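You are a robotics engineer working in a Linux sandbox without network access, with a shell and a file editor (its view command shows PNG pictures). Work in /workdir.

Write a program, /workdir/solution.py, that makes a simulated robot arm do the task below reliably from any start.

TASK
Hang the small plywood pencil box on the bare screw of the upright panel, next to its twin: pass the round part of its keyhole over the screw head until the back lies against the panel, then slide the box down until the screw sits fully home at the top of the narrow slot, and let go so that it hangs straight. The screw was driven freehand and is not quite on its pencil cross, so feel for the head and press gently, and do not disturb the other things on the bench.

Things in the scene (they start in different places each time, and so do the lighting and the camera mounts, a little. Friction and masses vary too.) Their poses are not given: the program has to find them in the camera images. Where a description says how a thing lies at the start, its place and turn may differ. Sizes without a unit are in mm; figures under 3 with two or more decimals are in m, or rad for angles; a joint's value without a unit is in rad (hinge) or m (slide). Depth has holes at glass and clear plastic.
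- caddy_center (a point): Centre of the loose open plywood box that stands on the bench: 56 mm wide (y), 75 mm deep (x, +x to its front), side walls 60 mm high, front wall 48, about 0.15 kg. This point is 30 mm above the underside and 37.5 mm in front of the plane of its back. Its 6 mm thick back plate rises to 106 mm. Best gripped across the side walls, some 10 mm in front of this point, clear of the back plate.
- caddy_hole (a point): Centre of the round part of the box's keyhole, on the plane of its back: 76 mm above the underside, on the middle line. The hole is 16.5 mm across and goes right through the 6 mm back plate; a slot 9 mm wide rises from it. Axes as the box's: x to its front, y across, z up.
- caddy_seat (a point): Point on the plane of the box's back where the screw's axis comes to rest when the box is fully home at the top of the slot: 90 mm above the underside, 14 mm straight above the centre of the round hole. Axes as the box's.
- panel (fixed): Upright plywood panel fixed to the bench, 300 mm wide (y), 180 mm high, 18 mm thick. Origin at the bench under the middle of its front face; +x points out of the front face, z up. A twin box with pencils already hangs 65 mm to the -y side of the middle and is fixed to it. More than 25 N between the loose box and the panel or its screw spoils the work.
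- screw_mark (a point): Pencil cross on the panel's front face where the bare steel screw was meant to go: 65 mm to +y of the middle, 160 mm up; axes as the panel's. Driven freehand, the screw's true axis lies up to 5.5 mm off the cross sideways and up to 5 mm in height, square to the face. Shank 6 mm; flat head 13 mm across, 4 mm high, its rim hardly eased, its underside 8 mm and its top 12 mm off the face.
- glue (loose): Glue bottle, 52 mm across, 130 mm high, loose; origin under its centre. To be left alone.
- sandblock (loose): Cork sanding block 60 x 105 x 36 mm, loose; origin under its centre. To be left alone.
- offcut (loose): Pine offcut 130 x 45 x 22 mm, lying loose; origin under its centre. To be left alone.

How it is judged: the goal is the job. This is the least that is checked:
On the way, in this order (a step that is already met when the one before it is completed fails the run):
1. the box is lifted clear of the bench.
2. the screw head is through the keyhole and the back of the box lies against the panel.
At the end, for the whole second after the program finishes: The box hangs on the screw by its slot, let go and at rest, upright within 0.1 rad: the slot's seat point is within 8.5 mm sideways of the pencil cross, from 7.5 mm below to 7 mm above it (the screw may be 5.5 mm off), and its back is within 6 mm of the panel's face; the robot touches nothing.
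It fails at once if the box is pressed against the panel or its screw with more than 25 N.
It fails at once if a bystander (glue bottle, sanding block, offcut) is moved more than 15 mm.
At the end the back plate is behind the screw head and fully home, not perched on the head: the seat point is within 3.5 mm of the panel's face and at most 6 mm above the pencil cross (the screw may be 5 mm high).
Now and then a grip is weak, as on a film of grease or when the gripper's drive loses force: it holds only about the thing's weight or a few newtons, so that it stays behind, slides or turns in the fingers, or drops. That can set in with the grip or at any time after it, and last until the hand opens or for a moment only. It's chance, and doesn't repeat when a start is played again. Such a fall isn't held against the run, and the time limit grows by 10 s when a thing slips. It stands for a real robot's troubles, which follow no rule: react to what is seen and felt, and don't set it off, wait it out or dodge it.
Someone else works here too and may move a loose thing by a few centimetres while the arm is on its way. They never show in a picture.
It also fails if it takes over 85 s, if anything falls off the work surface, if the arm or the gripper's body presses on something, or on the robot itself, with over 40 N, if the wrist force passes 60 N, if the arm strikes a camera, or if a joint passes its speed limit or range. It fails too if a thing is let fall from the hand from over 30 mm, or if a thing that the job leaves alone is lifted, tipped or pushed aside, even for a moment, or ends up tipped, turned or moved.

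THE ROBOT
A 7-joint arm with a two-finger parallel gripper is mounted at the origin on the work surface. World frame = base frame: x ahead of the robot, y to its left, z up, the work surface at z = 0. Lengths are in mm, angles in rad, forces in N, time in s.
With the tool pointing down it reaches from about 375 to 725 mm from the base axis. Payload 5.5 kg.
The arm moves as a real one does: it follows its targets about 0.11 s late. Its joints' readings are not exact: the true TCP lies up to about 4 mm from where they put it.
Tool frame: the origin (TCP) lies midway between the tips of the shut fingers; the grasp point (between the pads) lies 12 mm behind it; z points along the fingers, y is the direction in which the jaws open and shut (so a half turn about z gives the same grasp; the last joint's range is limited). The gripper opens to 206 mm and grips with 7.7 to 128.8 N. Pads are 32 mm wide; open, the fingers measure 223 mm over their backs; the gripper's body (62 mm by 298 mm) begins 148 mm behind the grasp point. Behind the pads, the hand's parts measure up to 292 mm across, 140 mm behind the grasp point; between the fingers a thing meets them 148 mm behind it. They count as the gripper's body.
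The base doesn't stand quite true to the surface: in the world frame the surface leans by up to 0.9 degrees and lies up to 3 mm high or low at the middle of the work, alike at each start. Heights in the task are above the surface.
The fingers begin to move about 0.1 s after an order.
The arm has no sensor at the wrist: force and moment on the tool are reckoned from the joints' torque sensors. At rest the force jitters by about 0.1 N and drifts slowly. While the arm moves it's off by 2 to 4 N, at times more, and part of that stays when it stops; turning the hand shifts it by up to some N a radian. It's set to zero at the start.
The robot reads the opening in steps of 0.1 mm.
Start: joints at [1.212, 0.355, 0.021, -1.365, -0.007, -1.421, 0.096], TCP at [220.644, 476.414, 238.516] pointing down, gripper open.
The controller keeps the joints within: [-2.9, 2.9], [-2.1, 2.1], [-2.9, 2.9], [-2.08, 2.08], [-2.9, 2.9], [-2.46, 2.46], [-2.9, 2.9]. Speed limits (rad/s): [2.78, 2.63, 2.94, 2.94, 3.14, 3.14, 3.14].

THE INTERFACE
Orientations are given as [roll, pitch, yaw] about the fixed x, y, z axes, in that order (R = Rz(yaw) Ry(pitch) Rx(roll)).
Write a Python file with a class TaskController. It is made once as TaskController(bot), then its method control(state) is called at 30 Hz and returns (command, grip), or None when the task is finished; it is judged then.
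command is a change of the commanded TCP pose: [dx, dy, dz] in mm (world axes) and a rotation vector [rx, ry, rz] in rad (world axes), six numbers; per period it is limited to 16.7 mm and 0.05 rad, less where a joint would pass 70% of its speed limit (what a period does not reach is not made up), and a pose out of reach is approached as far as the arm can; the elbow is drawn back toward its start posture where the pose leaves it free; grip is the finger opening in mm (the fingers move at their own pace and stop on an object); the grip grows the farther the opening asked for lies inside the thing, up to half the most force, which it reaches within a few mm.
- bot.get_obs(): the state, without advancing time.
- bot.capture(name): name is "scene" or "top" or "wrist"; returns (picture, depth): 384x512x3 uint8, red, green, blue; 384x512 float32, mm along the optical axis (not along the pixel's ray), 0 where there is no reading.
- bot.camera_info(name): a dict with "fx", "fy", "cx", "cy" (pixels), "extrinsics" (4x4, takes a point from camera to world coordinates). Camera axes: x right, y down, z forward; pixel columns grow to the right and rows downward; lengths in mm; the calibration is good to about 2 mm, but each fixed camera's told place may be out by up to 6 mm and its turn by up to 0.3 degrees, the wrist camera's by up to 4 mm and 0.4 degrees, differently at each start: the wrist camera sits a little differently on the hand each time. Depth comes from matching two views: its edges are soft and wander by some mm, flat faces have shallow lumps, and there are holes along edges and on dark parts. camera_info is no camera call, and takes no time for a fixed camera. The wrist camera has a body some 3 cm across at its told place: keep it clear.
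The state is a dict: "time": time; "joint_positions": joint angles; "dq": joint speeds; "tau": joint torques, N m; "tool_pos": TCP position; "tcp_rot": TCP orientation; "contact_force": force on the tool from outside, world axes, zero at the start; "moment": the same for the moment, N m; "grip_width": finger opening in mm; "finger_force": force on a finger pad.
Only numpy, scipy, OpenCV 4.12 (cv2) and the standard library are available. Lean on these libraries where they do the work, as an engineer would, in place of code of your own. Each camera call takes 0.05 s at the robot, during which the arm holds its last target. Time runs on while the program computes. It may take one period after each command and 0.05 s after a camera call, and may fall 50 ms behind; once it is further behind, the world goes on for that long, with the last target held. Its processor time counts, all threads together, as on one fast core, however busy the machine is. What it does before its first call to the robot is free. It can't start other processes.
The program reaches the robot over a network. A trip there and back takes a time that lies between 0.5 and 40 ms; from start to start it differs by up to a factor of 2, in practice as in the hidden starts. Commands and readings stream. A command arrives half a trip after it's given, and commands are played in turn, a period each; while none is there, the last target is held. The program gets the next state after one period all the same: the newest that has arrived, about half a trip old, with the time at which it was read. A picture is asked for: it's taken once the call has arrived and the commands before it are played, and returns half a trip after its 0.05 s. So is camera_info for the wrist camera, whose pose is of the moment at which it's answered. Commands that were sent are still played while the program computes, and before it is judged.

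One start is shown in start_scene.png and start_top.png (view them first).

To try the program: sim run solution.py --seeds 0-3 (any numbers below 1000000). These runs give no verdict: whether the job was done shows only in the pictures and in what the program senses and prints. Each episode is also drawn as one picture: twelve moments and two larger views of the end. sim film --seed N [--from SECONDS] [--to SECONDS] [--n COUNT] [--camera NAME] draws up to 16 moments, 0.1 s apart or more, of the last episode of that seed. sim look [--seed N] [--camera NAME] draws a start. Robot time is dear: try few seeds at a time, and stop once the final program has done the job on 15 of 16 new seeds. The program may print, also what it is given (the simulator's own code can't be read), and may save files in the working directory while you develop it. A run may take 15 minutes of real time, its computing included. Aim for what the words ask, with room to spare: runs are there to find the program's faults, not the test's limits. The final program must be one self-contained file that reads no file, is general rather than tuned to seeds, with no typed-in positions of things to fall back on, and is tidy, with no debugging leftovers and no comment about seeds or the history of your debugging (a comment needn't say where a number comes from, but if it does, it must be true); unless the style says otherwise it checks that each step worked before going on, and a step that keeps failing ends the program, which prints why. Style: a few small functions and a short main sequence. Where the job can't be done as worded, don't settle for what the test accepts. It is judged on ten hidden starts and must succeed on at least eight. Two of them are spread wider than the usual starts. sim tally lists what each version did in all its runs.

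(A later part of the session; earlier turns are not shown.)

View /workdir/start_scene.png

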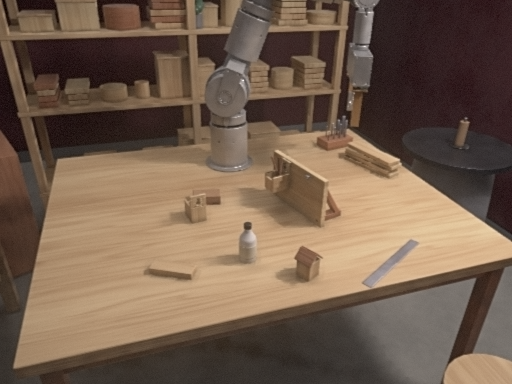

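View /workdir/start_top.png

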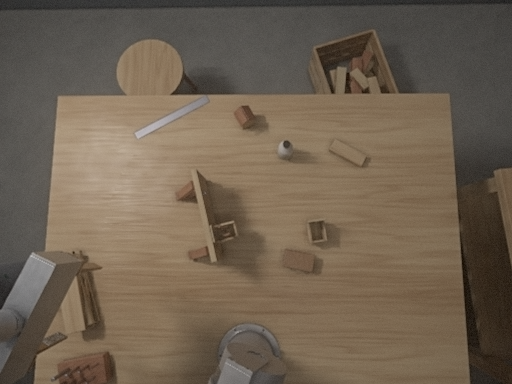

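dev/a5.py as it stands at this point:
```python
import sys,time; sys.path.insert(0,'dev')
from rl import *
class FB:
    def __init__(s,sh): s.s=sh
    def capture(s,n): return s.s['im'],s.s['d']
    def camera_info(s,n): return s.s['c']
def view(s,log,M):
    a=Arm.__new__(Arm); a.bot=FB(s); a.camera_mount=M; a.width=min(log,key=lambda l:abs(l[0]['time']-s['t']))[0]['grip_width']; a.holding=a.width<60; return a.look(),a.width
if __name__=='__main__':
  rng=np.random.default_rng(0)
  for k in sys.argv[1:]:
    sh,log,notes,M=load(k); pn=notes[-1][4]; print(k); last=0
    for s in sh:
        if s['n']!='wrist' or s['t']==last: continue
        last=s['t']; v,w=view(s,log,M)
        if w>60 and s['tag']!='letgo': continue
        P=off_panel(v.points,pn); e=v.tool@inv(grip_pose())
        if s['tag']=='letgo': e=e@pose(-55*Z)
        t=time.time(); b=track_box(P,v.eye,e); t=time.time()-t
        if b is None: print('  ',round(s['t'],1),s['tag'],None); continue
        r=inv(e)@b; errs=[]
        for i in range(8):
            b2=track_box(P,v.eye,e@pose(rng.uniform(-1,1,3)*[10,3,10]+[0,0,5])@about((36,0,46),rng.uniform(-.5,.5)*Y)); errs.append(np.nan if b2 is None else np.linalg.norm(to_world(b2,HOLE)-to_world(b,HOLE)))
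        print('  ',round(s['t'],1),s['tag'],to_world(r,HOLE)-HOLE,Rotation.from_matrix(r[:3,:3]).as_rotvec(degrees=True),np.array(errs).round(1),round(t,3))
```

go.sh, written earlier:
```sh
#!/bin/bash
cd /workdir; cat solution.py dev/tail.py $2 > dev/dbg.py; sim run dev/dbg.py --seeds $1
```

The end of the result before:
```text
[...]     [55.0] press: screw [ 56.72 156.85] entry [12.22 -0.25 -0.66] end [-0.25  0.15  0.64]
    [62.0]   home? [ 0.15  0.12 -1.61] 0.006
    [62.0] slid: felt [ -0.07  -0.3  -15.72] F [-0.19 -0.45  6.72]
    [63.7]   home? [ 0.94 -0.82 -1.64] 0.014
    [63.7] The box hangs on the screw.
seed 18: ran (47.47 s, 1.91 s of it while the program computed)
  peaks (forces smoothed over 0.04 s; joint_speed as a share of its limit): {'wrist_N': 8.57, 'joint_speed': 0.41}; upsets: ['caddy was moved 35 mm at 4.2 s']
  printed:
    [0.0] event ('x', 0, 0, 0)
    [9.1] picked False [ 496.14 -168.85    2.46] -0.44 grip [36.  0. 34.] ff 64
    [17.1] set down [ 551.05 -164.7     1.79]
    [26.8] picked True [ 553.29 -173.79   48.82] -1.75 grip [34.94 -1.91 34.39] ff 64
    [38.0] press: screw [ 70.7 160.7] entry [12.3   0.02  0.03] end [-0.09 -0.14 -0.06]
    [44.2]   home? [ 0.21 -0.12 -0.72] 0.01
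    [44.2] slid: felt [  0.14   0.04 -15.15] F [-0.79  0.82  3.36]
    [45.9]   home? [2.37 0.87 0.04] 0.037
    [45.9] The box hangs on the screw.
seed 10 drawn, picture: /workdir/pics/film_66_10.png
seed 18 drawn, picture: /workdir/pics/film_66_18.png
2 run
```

```bash
cd /workdir; grep -c "^def \|^    def " solution.py; grep "^def \|^    def " solution.py | sort | uniq -d; sim run solution.py --seeds 100-107
```

```text
84
    def __init__(self, bot):
seed 100: ran (28.42 s, 1.22 s of it while the program computed)
  peaks (forces smoothed over 0.04 s; joint_speed as a share of its limit): {'wrist_N': 7.01, 'joint_speed': 0.31}
  printed:
    The box hangs on the screw.
seed 101: ran (32.07 s, 1.25 s of it while the program computed)
  peaks (forces smoothed over 0.04 s; joint_speed as a share of its limit): {'wrist_N': 6.75, 'joint_speed': 0.35}
  printed:
    The box hangs on the screw.
seed 102: ran (31.14 s, 1.34 s of it while the program computed)
  peaks (forces smoothed over 0.04 s; joint_speed as a share of its limit): {'wrist_N': 6.71, 'joint_speed': 0.42}; upsets: ['caddy was moved 26 mm at 4.4 s']
  printed:
    The box hangs on the screw.
seed 103: ran (31.28 s, 1.69 s of it while the program computed)
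  peaks (forces smoothed over 0.04 s; joint_speed as a share of its limit): {'wrist_N': 3.44, 'joint_speed': 0.27}; upsets: ['caddy was moved 18 mm at 4.3 s']
  printed:
    The box hangs on the screw.
seed 104: ran (30.14 s, 1.1 s of it while the program computed)
  peaks (forces smoothed over 0.04 s; joint_speed as a share of its limit): {'wrist_N': 6.58, 'joint_speed': 0.3}
  printed:
    The box hangs on the screw.
seed 105: ran (48.38 s, 2.11 s of it while the program computed)
  peaks (forces smoothed over 0.04 s; joint_speed as a share of its limit): {'wrist_N': 6.24, 'joint_speed': 0.41}; upsets: ['caddy was moved 29 mm at 4.4 s']
  printed:
    The box hangs on the screw.
seed 106: ran (31.69 s, 1.12 s of it while the program computed)
  peaks (forces smoothed over 0.04 s; joint_speed as a share of its limit): {'wrist_N': 7.65, 'joint_speed': 0.35}
  printed:
    The box hangs on the screw.
seed 107: ran (43.07 s, 1.7 s of it while the program computed)
  peaks (forces smoothed over 0.04 s; joint_speed as a share of its limit): {'wrist_N': 8.33, 'joint_speed': 0.33}
  printed:
    Setback: the grip has lost its force.
    The box hangs on the screw.
seed 100 drawn, picture: /workdir/pics/film_74_100.png
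seed 101 drawn, picture: /workdir/pics/film_74_101.png
seed 102 drawn, picture: /workdir/pics/film_74_102.png
seed 103 drawn, picture: /workdir/pics/film_74_103.png
seed 104 drawn, picture: /workdir/pics/film_74_104.png
seed 105 drawn, picture: /workdir/pics/film_74_105.png
seed 106 drawn, picture: /workdir/pics/film_74_106.png
seed 107 drawn, picture: /workdir/pics/film_74_107.png
8 run
```

```bash
cd /workdir; python3 -c "
import cv2,numpy as np
a=[cv2.imread(f'pics/film_74_{s}.png')[675:1030,60:540] for s in range(100,108)]
cv2.imwrite('m.png',np.vstack([np.hstack(a[:4]),np.hstack(a[4:])]))"; dev/go.sh 103 | tee o.txt; K=$(grep -o 'key [0-9]*' o.txt | cut -d' ' -f2); python3 -c "
import sys; sys.path.insert(0,'dev')
from a5 import *
L=[l[0]['time'] for l in load($K)[1] if l[2] in('press','slide')]; trace($K,L[0],L[-1]+.5)"
```

View /workdir/m.png

View /workdir/p.png

```text
seed 103: ran (31.06 s, 1.53 s of it while the program computed)
  peaks (forces smoothed over 0.04 s; joint_speed as a share of its limit): {'wrist_N': 7.22, 'joint_speed': 0.27}; upsets: ['caddy was moved 18 mm at 4.3 s']
  printed:
    [0.0] key 97366
    [9.8] picked True [ 443.46 -349.55   46.02] 2.41 grip [37.03 -3.09 33.4 ] ff 64
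    [21.3] press: screw [ 68.73 156.54] entry [12.13 -0.19  0.01] end [-0.27 -0.02 -0.01]
    [27.8]   home? [ 0.63 -0.26 -1.34] 0.011
    [27.8] slid: felt [  0.12   0.02 -16.01] F [-3.34 -1.06  4.63]
    [29.5]   home? [ 1.5   0.08 -1.66] 0.026
    [29.5] The box hangs on the screw.
seed 103 drawn, picture: /workdir/pics/film_75_103.png
1 run
```

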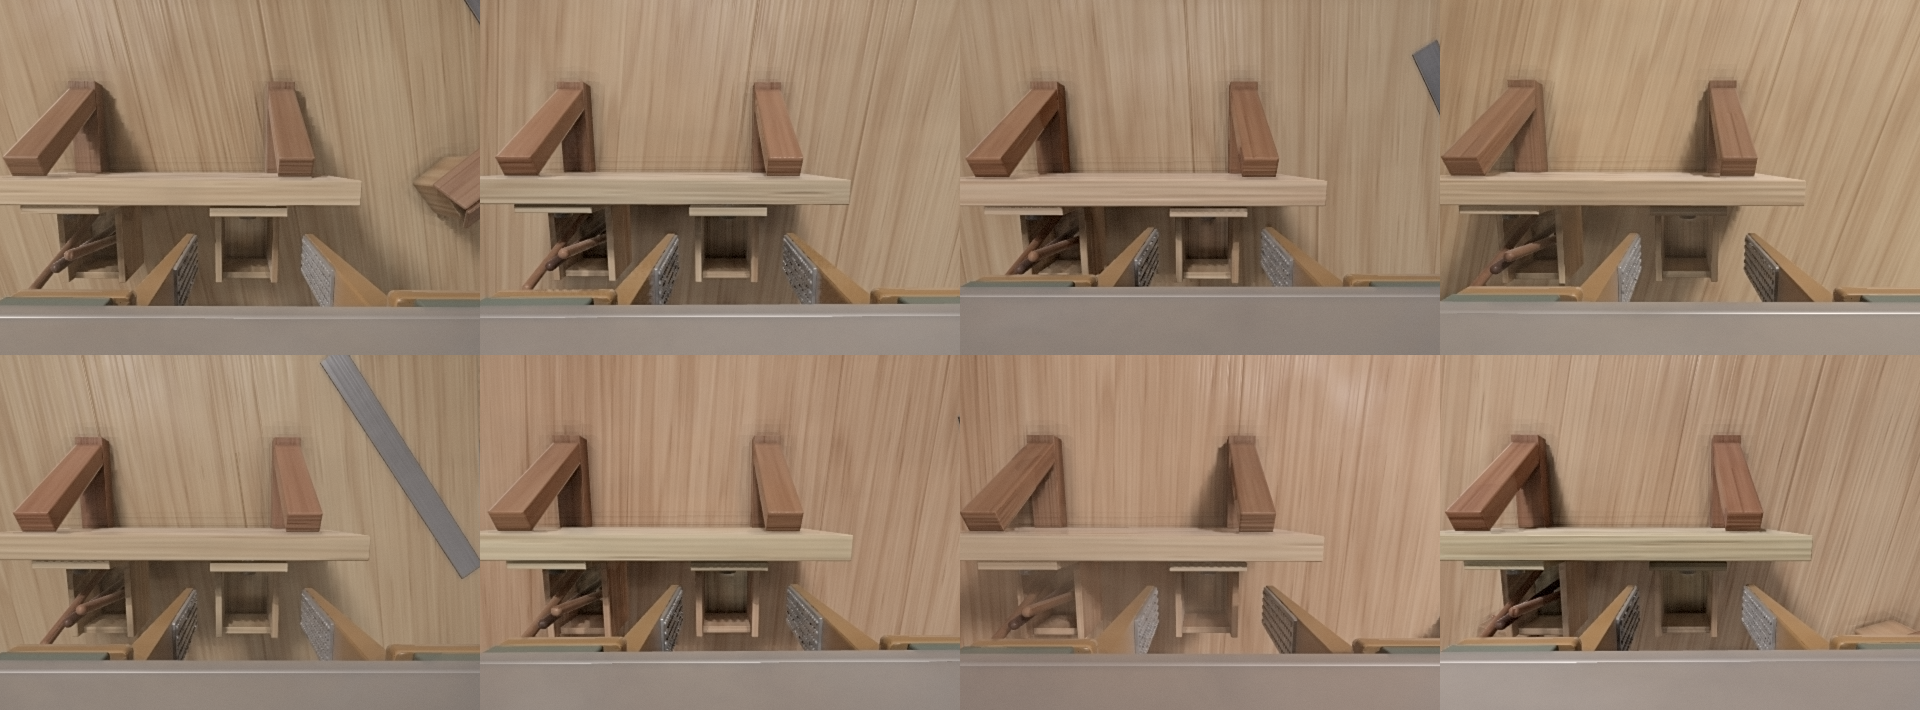

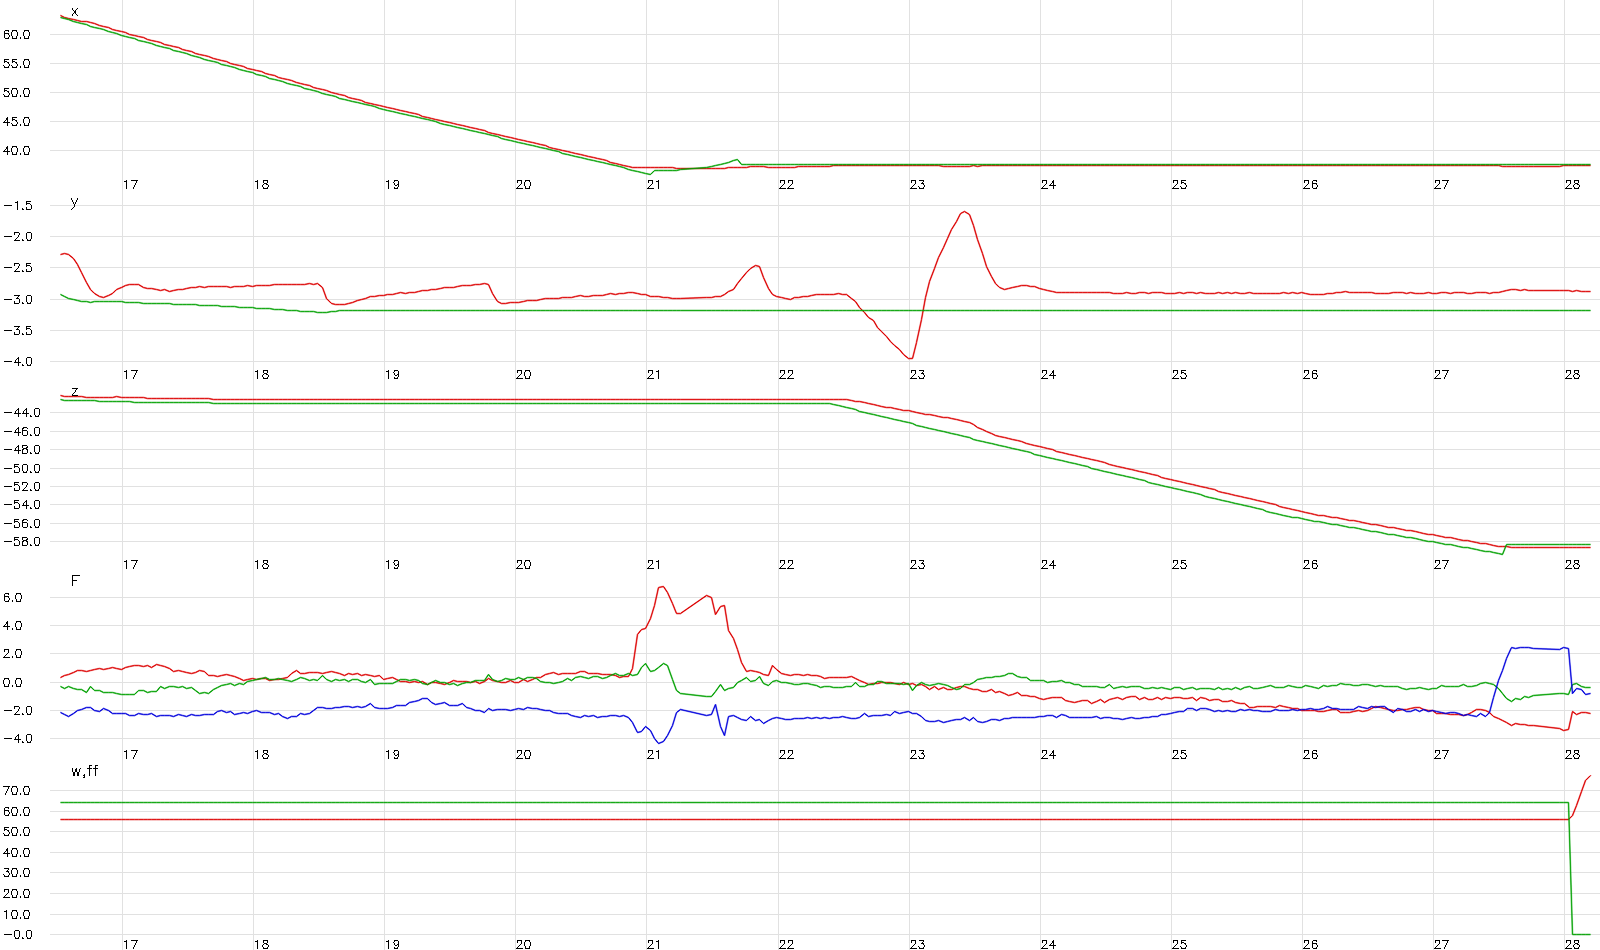

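```bash
cd /workdir; sim run solution.py --seeds 108-115 | tee o.txt; python3 -c "
import cv2,numpy as np,re
a=[cv2.imread(f)[675:1030,60:540] for f in re.findall(r'/workdir/pics/\S+',open('o.txt').read())]
cv2.imwrite('m.png',np.vstack([np.hstack(a[:4]),np.hstack(a[4:])]))"
```

View /workdir/m.png

```text
seed 108: ran (48.3 s, 2.06 s of it while the program computed)
  peaks (forces smoothed over 0.04 s; joint_speed as a share of its limit): {'wrist_N': 9.04, 'joint_speed': 0.41}; upsets: ['caddy was moved 27 mm at 3.8 s']
  printed:
    Setback: the box is no longer where it was.
    The box hangs on the screw.
seed 109: ran (31.9 s, 1.4 s of it while the program computed)
  peaks (forces smoothed over 0.04 s; joint_speed as a share of its limit): {'wrist_N': 7.42, 'joint_speed': 0.34}
  printed:
    The box hangs on the screw.
seed 110: ran (28.92 s, 1.19 s of it while the program computed)
  peaks (forces smoothed over 0.04 s; joint_speed as a share of its limit): {'wrist_N': 6.32, 'joint_speed': 0.35}
  printed:
    The box hangs on the screw.
seed 111: ran (30.42 s, 1.19 s of it while the program computed)
  peaks (forces smoothed over 0.04 s; joint_speed as a share of its limit): {'wrist_N': 3.89, 'joint_speed': 0.3}
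  printed:
    The box hangs on the screw.
seed 112: ran (36.53 s, 1.5 s of it while the program computed)
  peaks (forces smoothed over 0.04 s; joint_speed as a share of its limit): {'wrist_N': 6.02, 'joint_speed': 0.4}
  printed:
    The box hangs on the screw.
seed 113: ran (29.86 s, 1.12 s of it while the program computed)
  peaks (forces smoothed over 0.04 s; joint_speed as a share of its limit): {'wrist_N': 7.31, 'joint_speed': 0.31}
  printed:
    The box hangs on the screw.
seed 114: ran (32.21 s, 1.18 s of it while the program computed)
  peaks (forces smoothed over 0.04 s; joint_speed as a share of its limit): {'wrist_N': 6.43, 'joint_speed': 0.28}
  printed:
    The box hangs on the screw.
seed 115: ran (30.99 s, 1.11 s of it while the program computed)
  peaks (forces smoothed over 0.04 s; joint_speed as a share of its limit): {'wrist_N': 7.71, 'joint_speed': 0.3}
  printed:
    The box hangs on the screw.
seed 108 drawn, picture: /workdir/pics/film_83_108.png
seed 109 drawn, picture: /workdir/pics/film_83_109.png
seed 110 drawn, picture: /workdir/pics/film_83_110.png
seed 111 drawn, picture: /workdir/pics/film_83_111.png
seed 112 drawn, picture: /workdir/pics/film_83_112.png
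seed 113 drawn, picture: /workdir/pics/film_83_113.png
seed 114 drawn, picture: /workdir/pics/film_83_114.png
seed 115 drawn, picture: /workdir/pics/film_83_115.png
8 run
```

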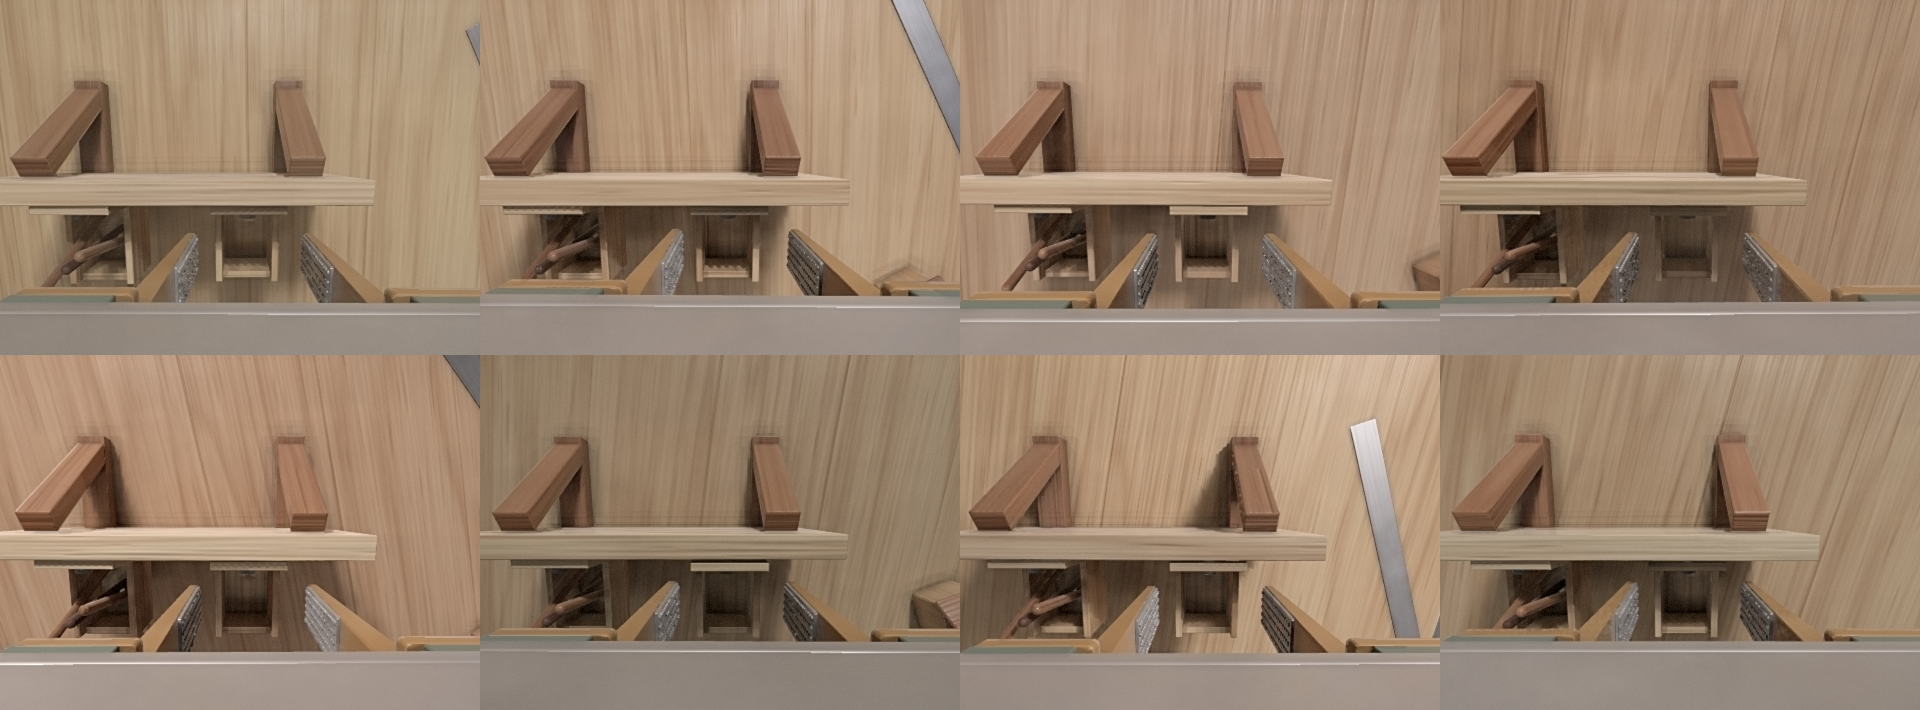

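```bash
cd /workdir; sim film --seed 108 --from 2 --to 26 --n 12 --camera wrist; sim film --seed 107 --from 7 --to 26 --n 12 --camera scene; sim tally | tail -25; python3 -c "
import cv2,numpy as np,glob
a=[cv2.imread(sorted(glob.glob(f'pics/part_*_{s}.png'))[-1]) for s in (108,107)]; cv2.imwrite('m.png',np.vstack(a))"; grep -n -i "seed\|debug\|open(\|pickle" solution.py
```

View /workdir/m.png

```text
picture: /workdir/pics/part_2_108.png
picture: /workdir/pics/part_3_107.png
versions 1-5: 20 runs
version 6, dev/dbg.py: 4 runs, on seeds 0-3; peak wrist force 27 N, highest fall 0 mm, largest shift of a thing to be left alone 0 mm
version 7, dev/dbg.py: 4 runs, on seeds 1-4; peak wrist force 23 N, highest fall 0 mm, largest shift of a thing to be left alone 0 mm
version 8, dev/dbg.py: 8 runs, on seeds 10-17; peak wrist force 26 N, highest fall 46 mm, largest shift of a thing to be left alone 0 mm
version 9, dev/dbg.py: 6 runs, on seeds 11,13,15,18-20; peak wrist force 53 N, highest fall 0 mm, largest shift of a thing to be left alone 0 mm
version 10, dev/dbg.py: 6 runs, on seeds 10,12,14,16-17,20; peak wrist force 9 N, highest fall 126 mm, largest shift of a thing to be left alone 2 mm
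version 11, dev/dbg.py: 6 runs, on seeds 10-15; peak wrist force 18 N, highest fall 43 mm, largest shift of a thing to be left alone 4 mm
version 12, dev/dbg.py: 4 runs, on seeds 4,10,13,15; peak wrist force 11 N, highest fall 0 mm, largest shift of a thing to be left alone 0 mm
version 13, dev/dbg.py: 4 runs, on seeds 11,14,17,20; peak wrist force 11 N, highest fall 9 mm, largest shift of a thing to be left alone 0 mm
version 14, dev/dbg.py: 2 runs, on seeds 11,14; peak wrist force 8 N, highest fall 51 mm, largest shift of a thing to be left alone 0 mm
version 15, dev/dbg.py: 2 runs, on seeds 10,18; peak wrist force 10 N, highest fall 40 mm, largest shift of a thing to be left alone 0 mm
version 16, solution.py as it stands: 16 runs, on seeds 100-115; peak wrist force 9 N, highest fall 0 mm, largest shift of a thing to be left alone 0 mm
version 17, dev/dbg.py: 1 runs, on seeds 103; peak wrist force 7 N, highest fall 0 mm, largest shift of a thing to be left alone 0 mm
```

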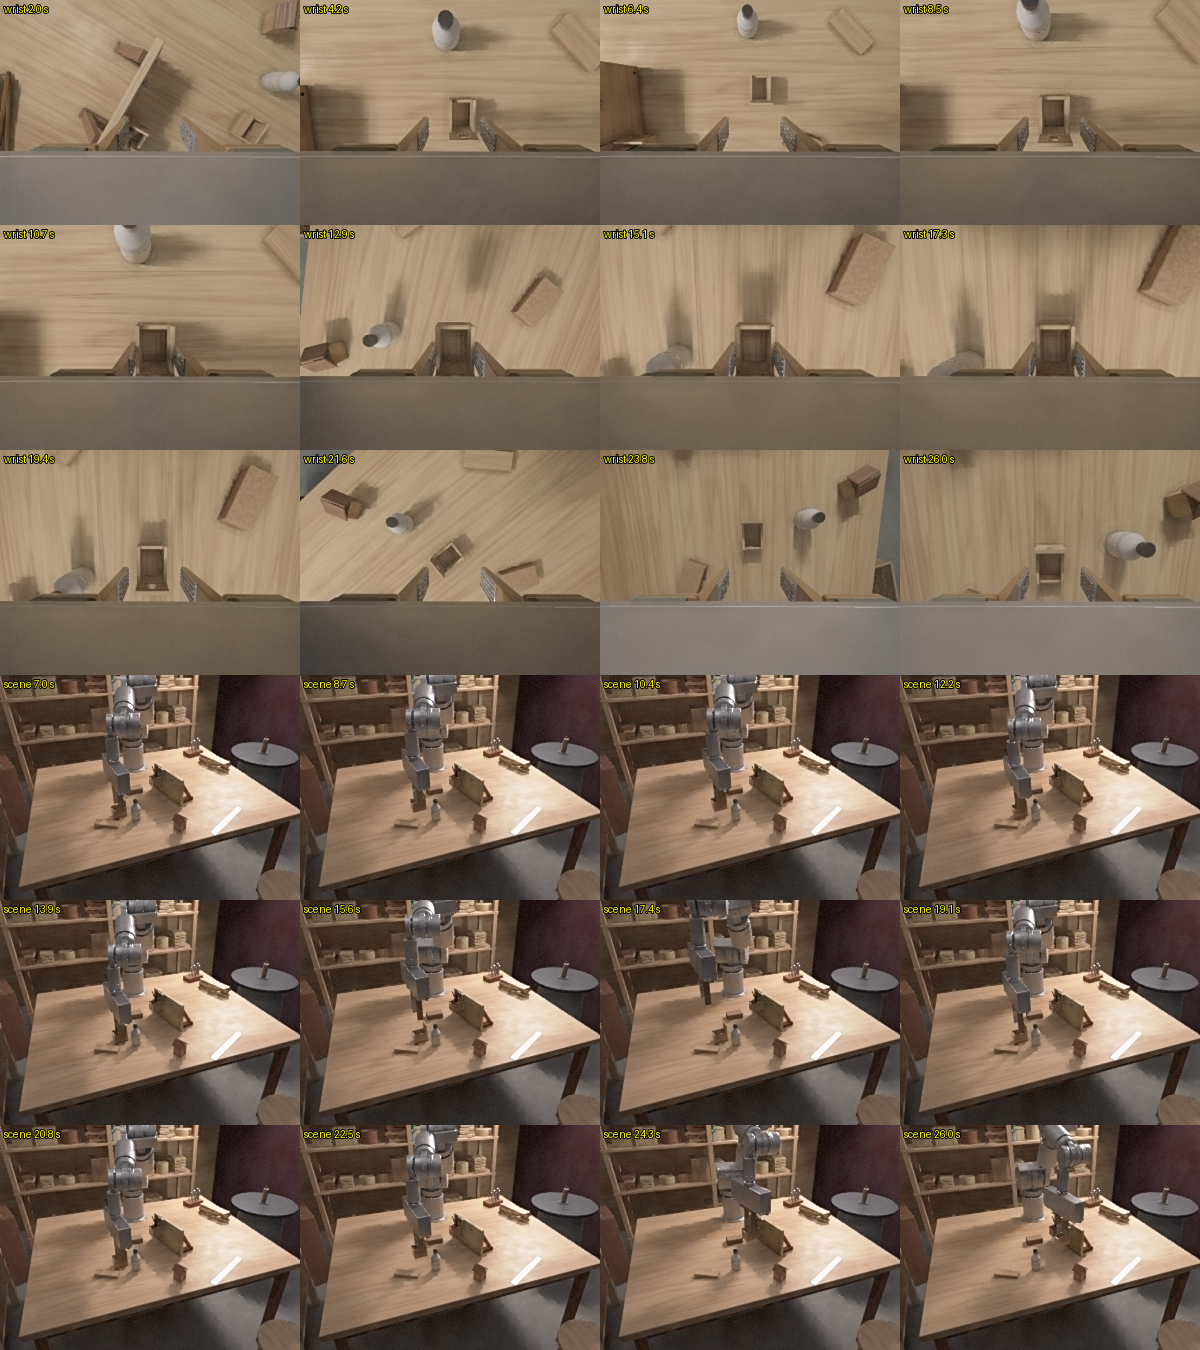

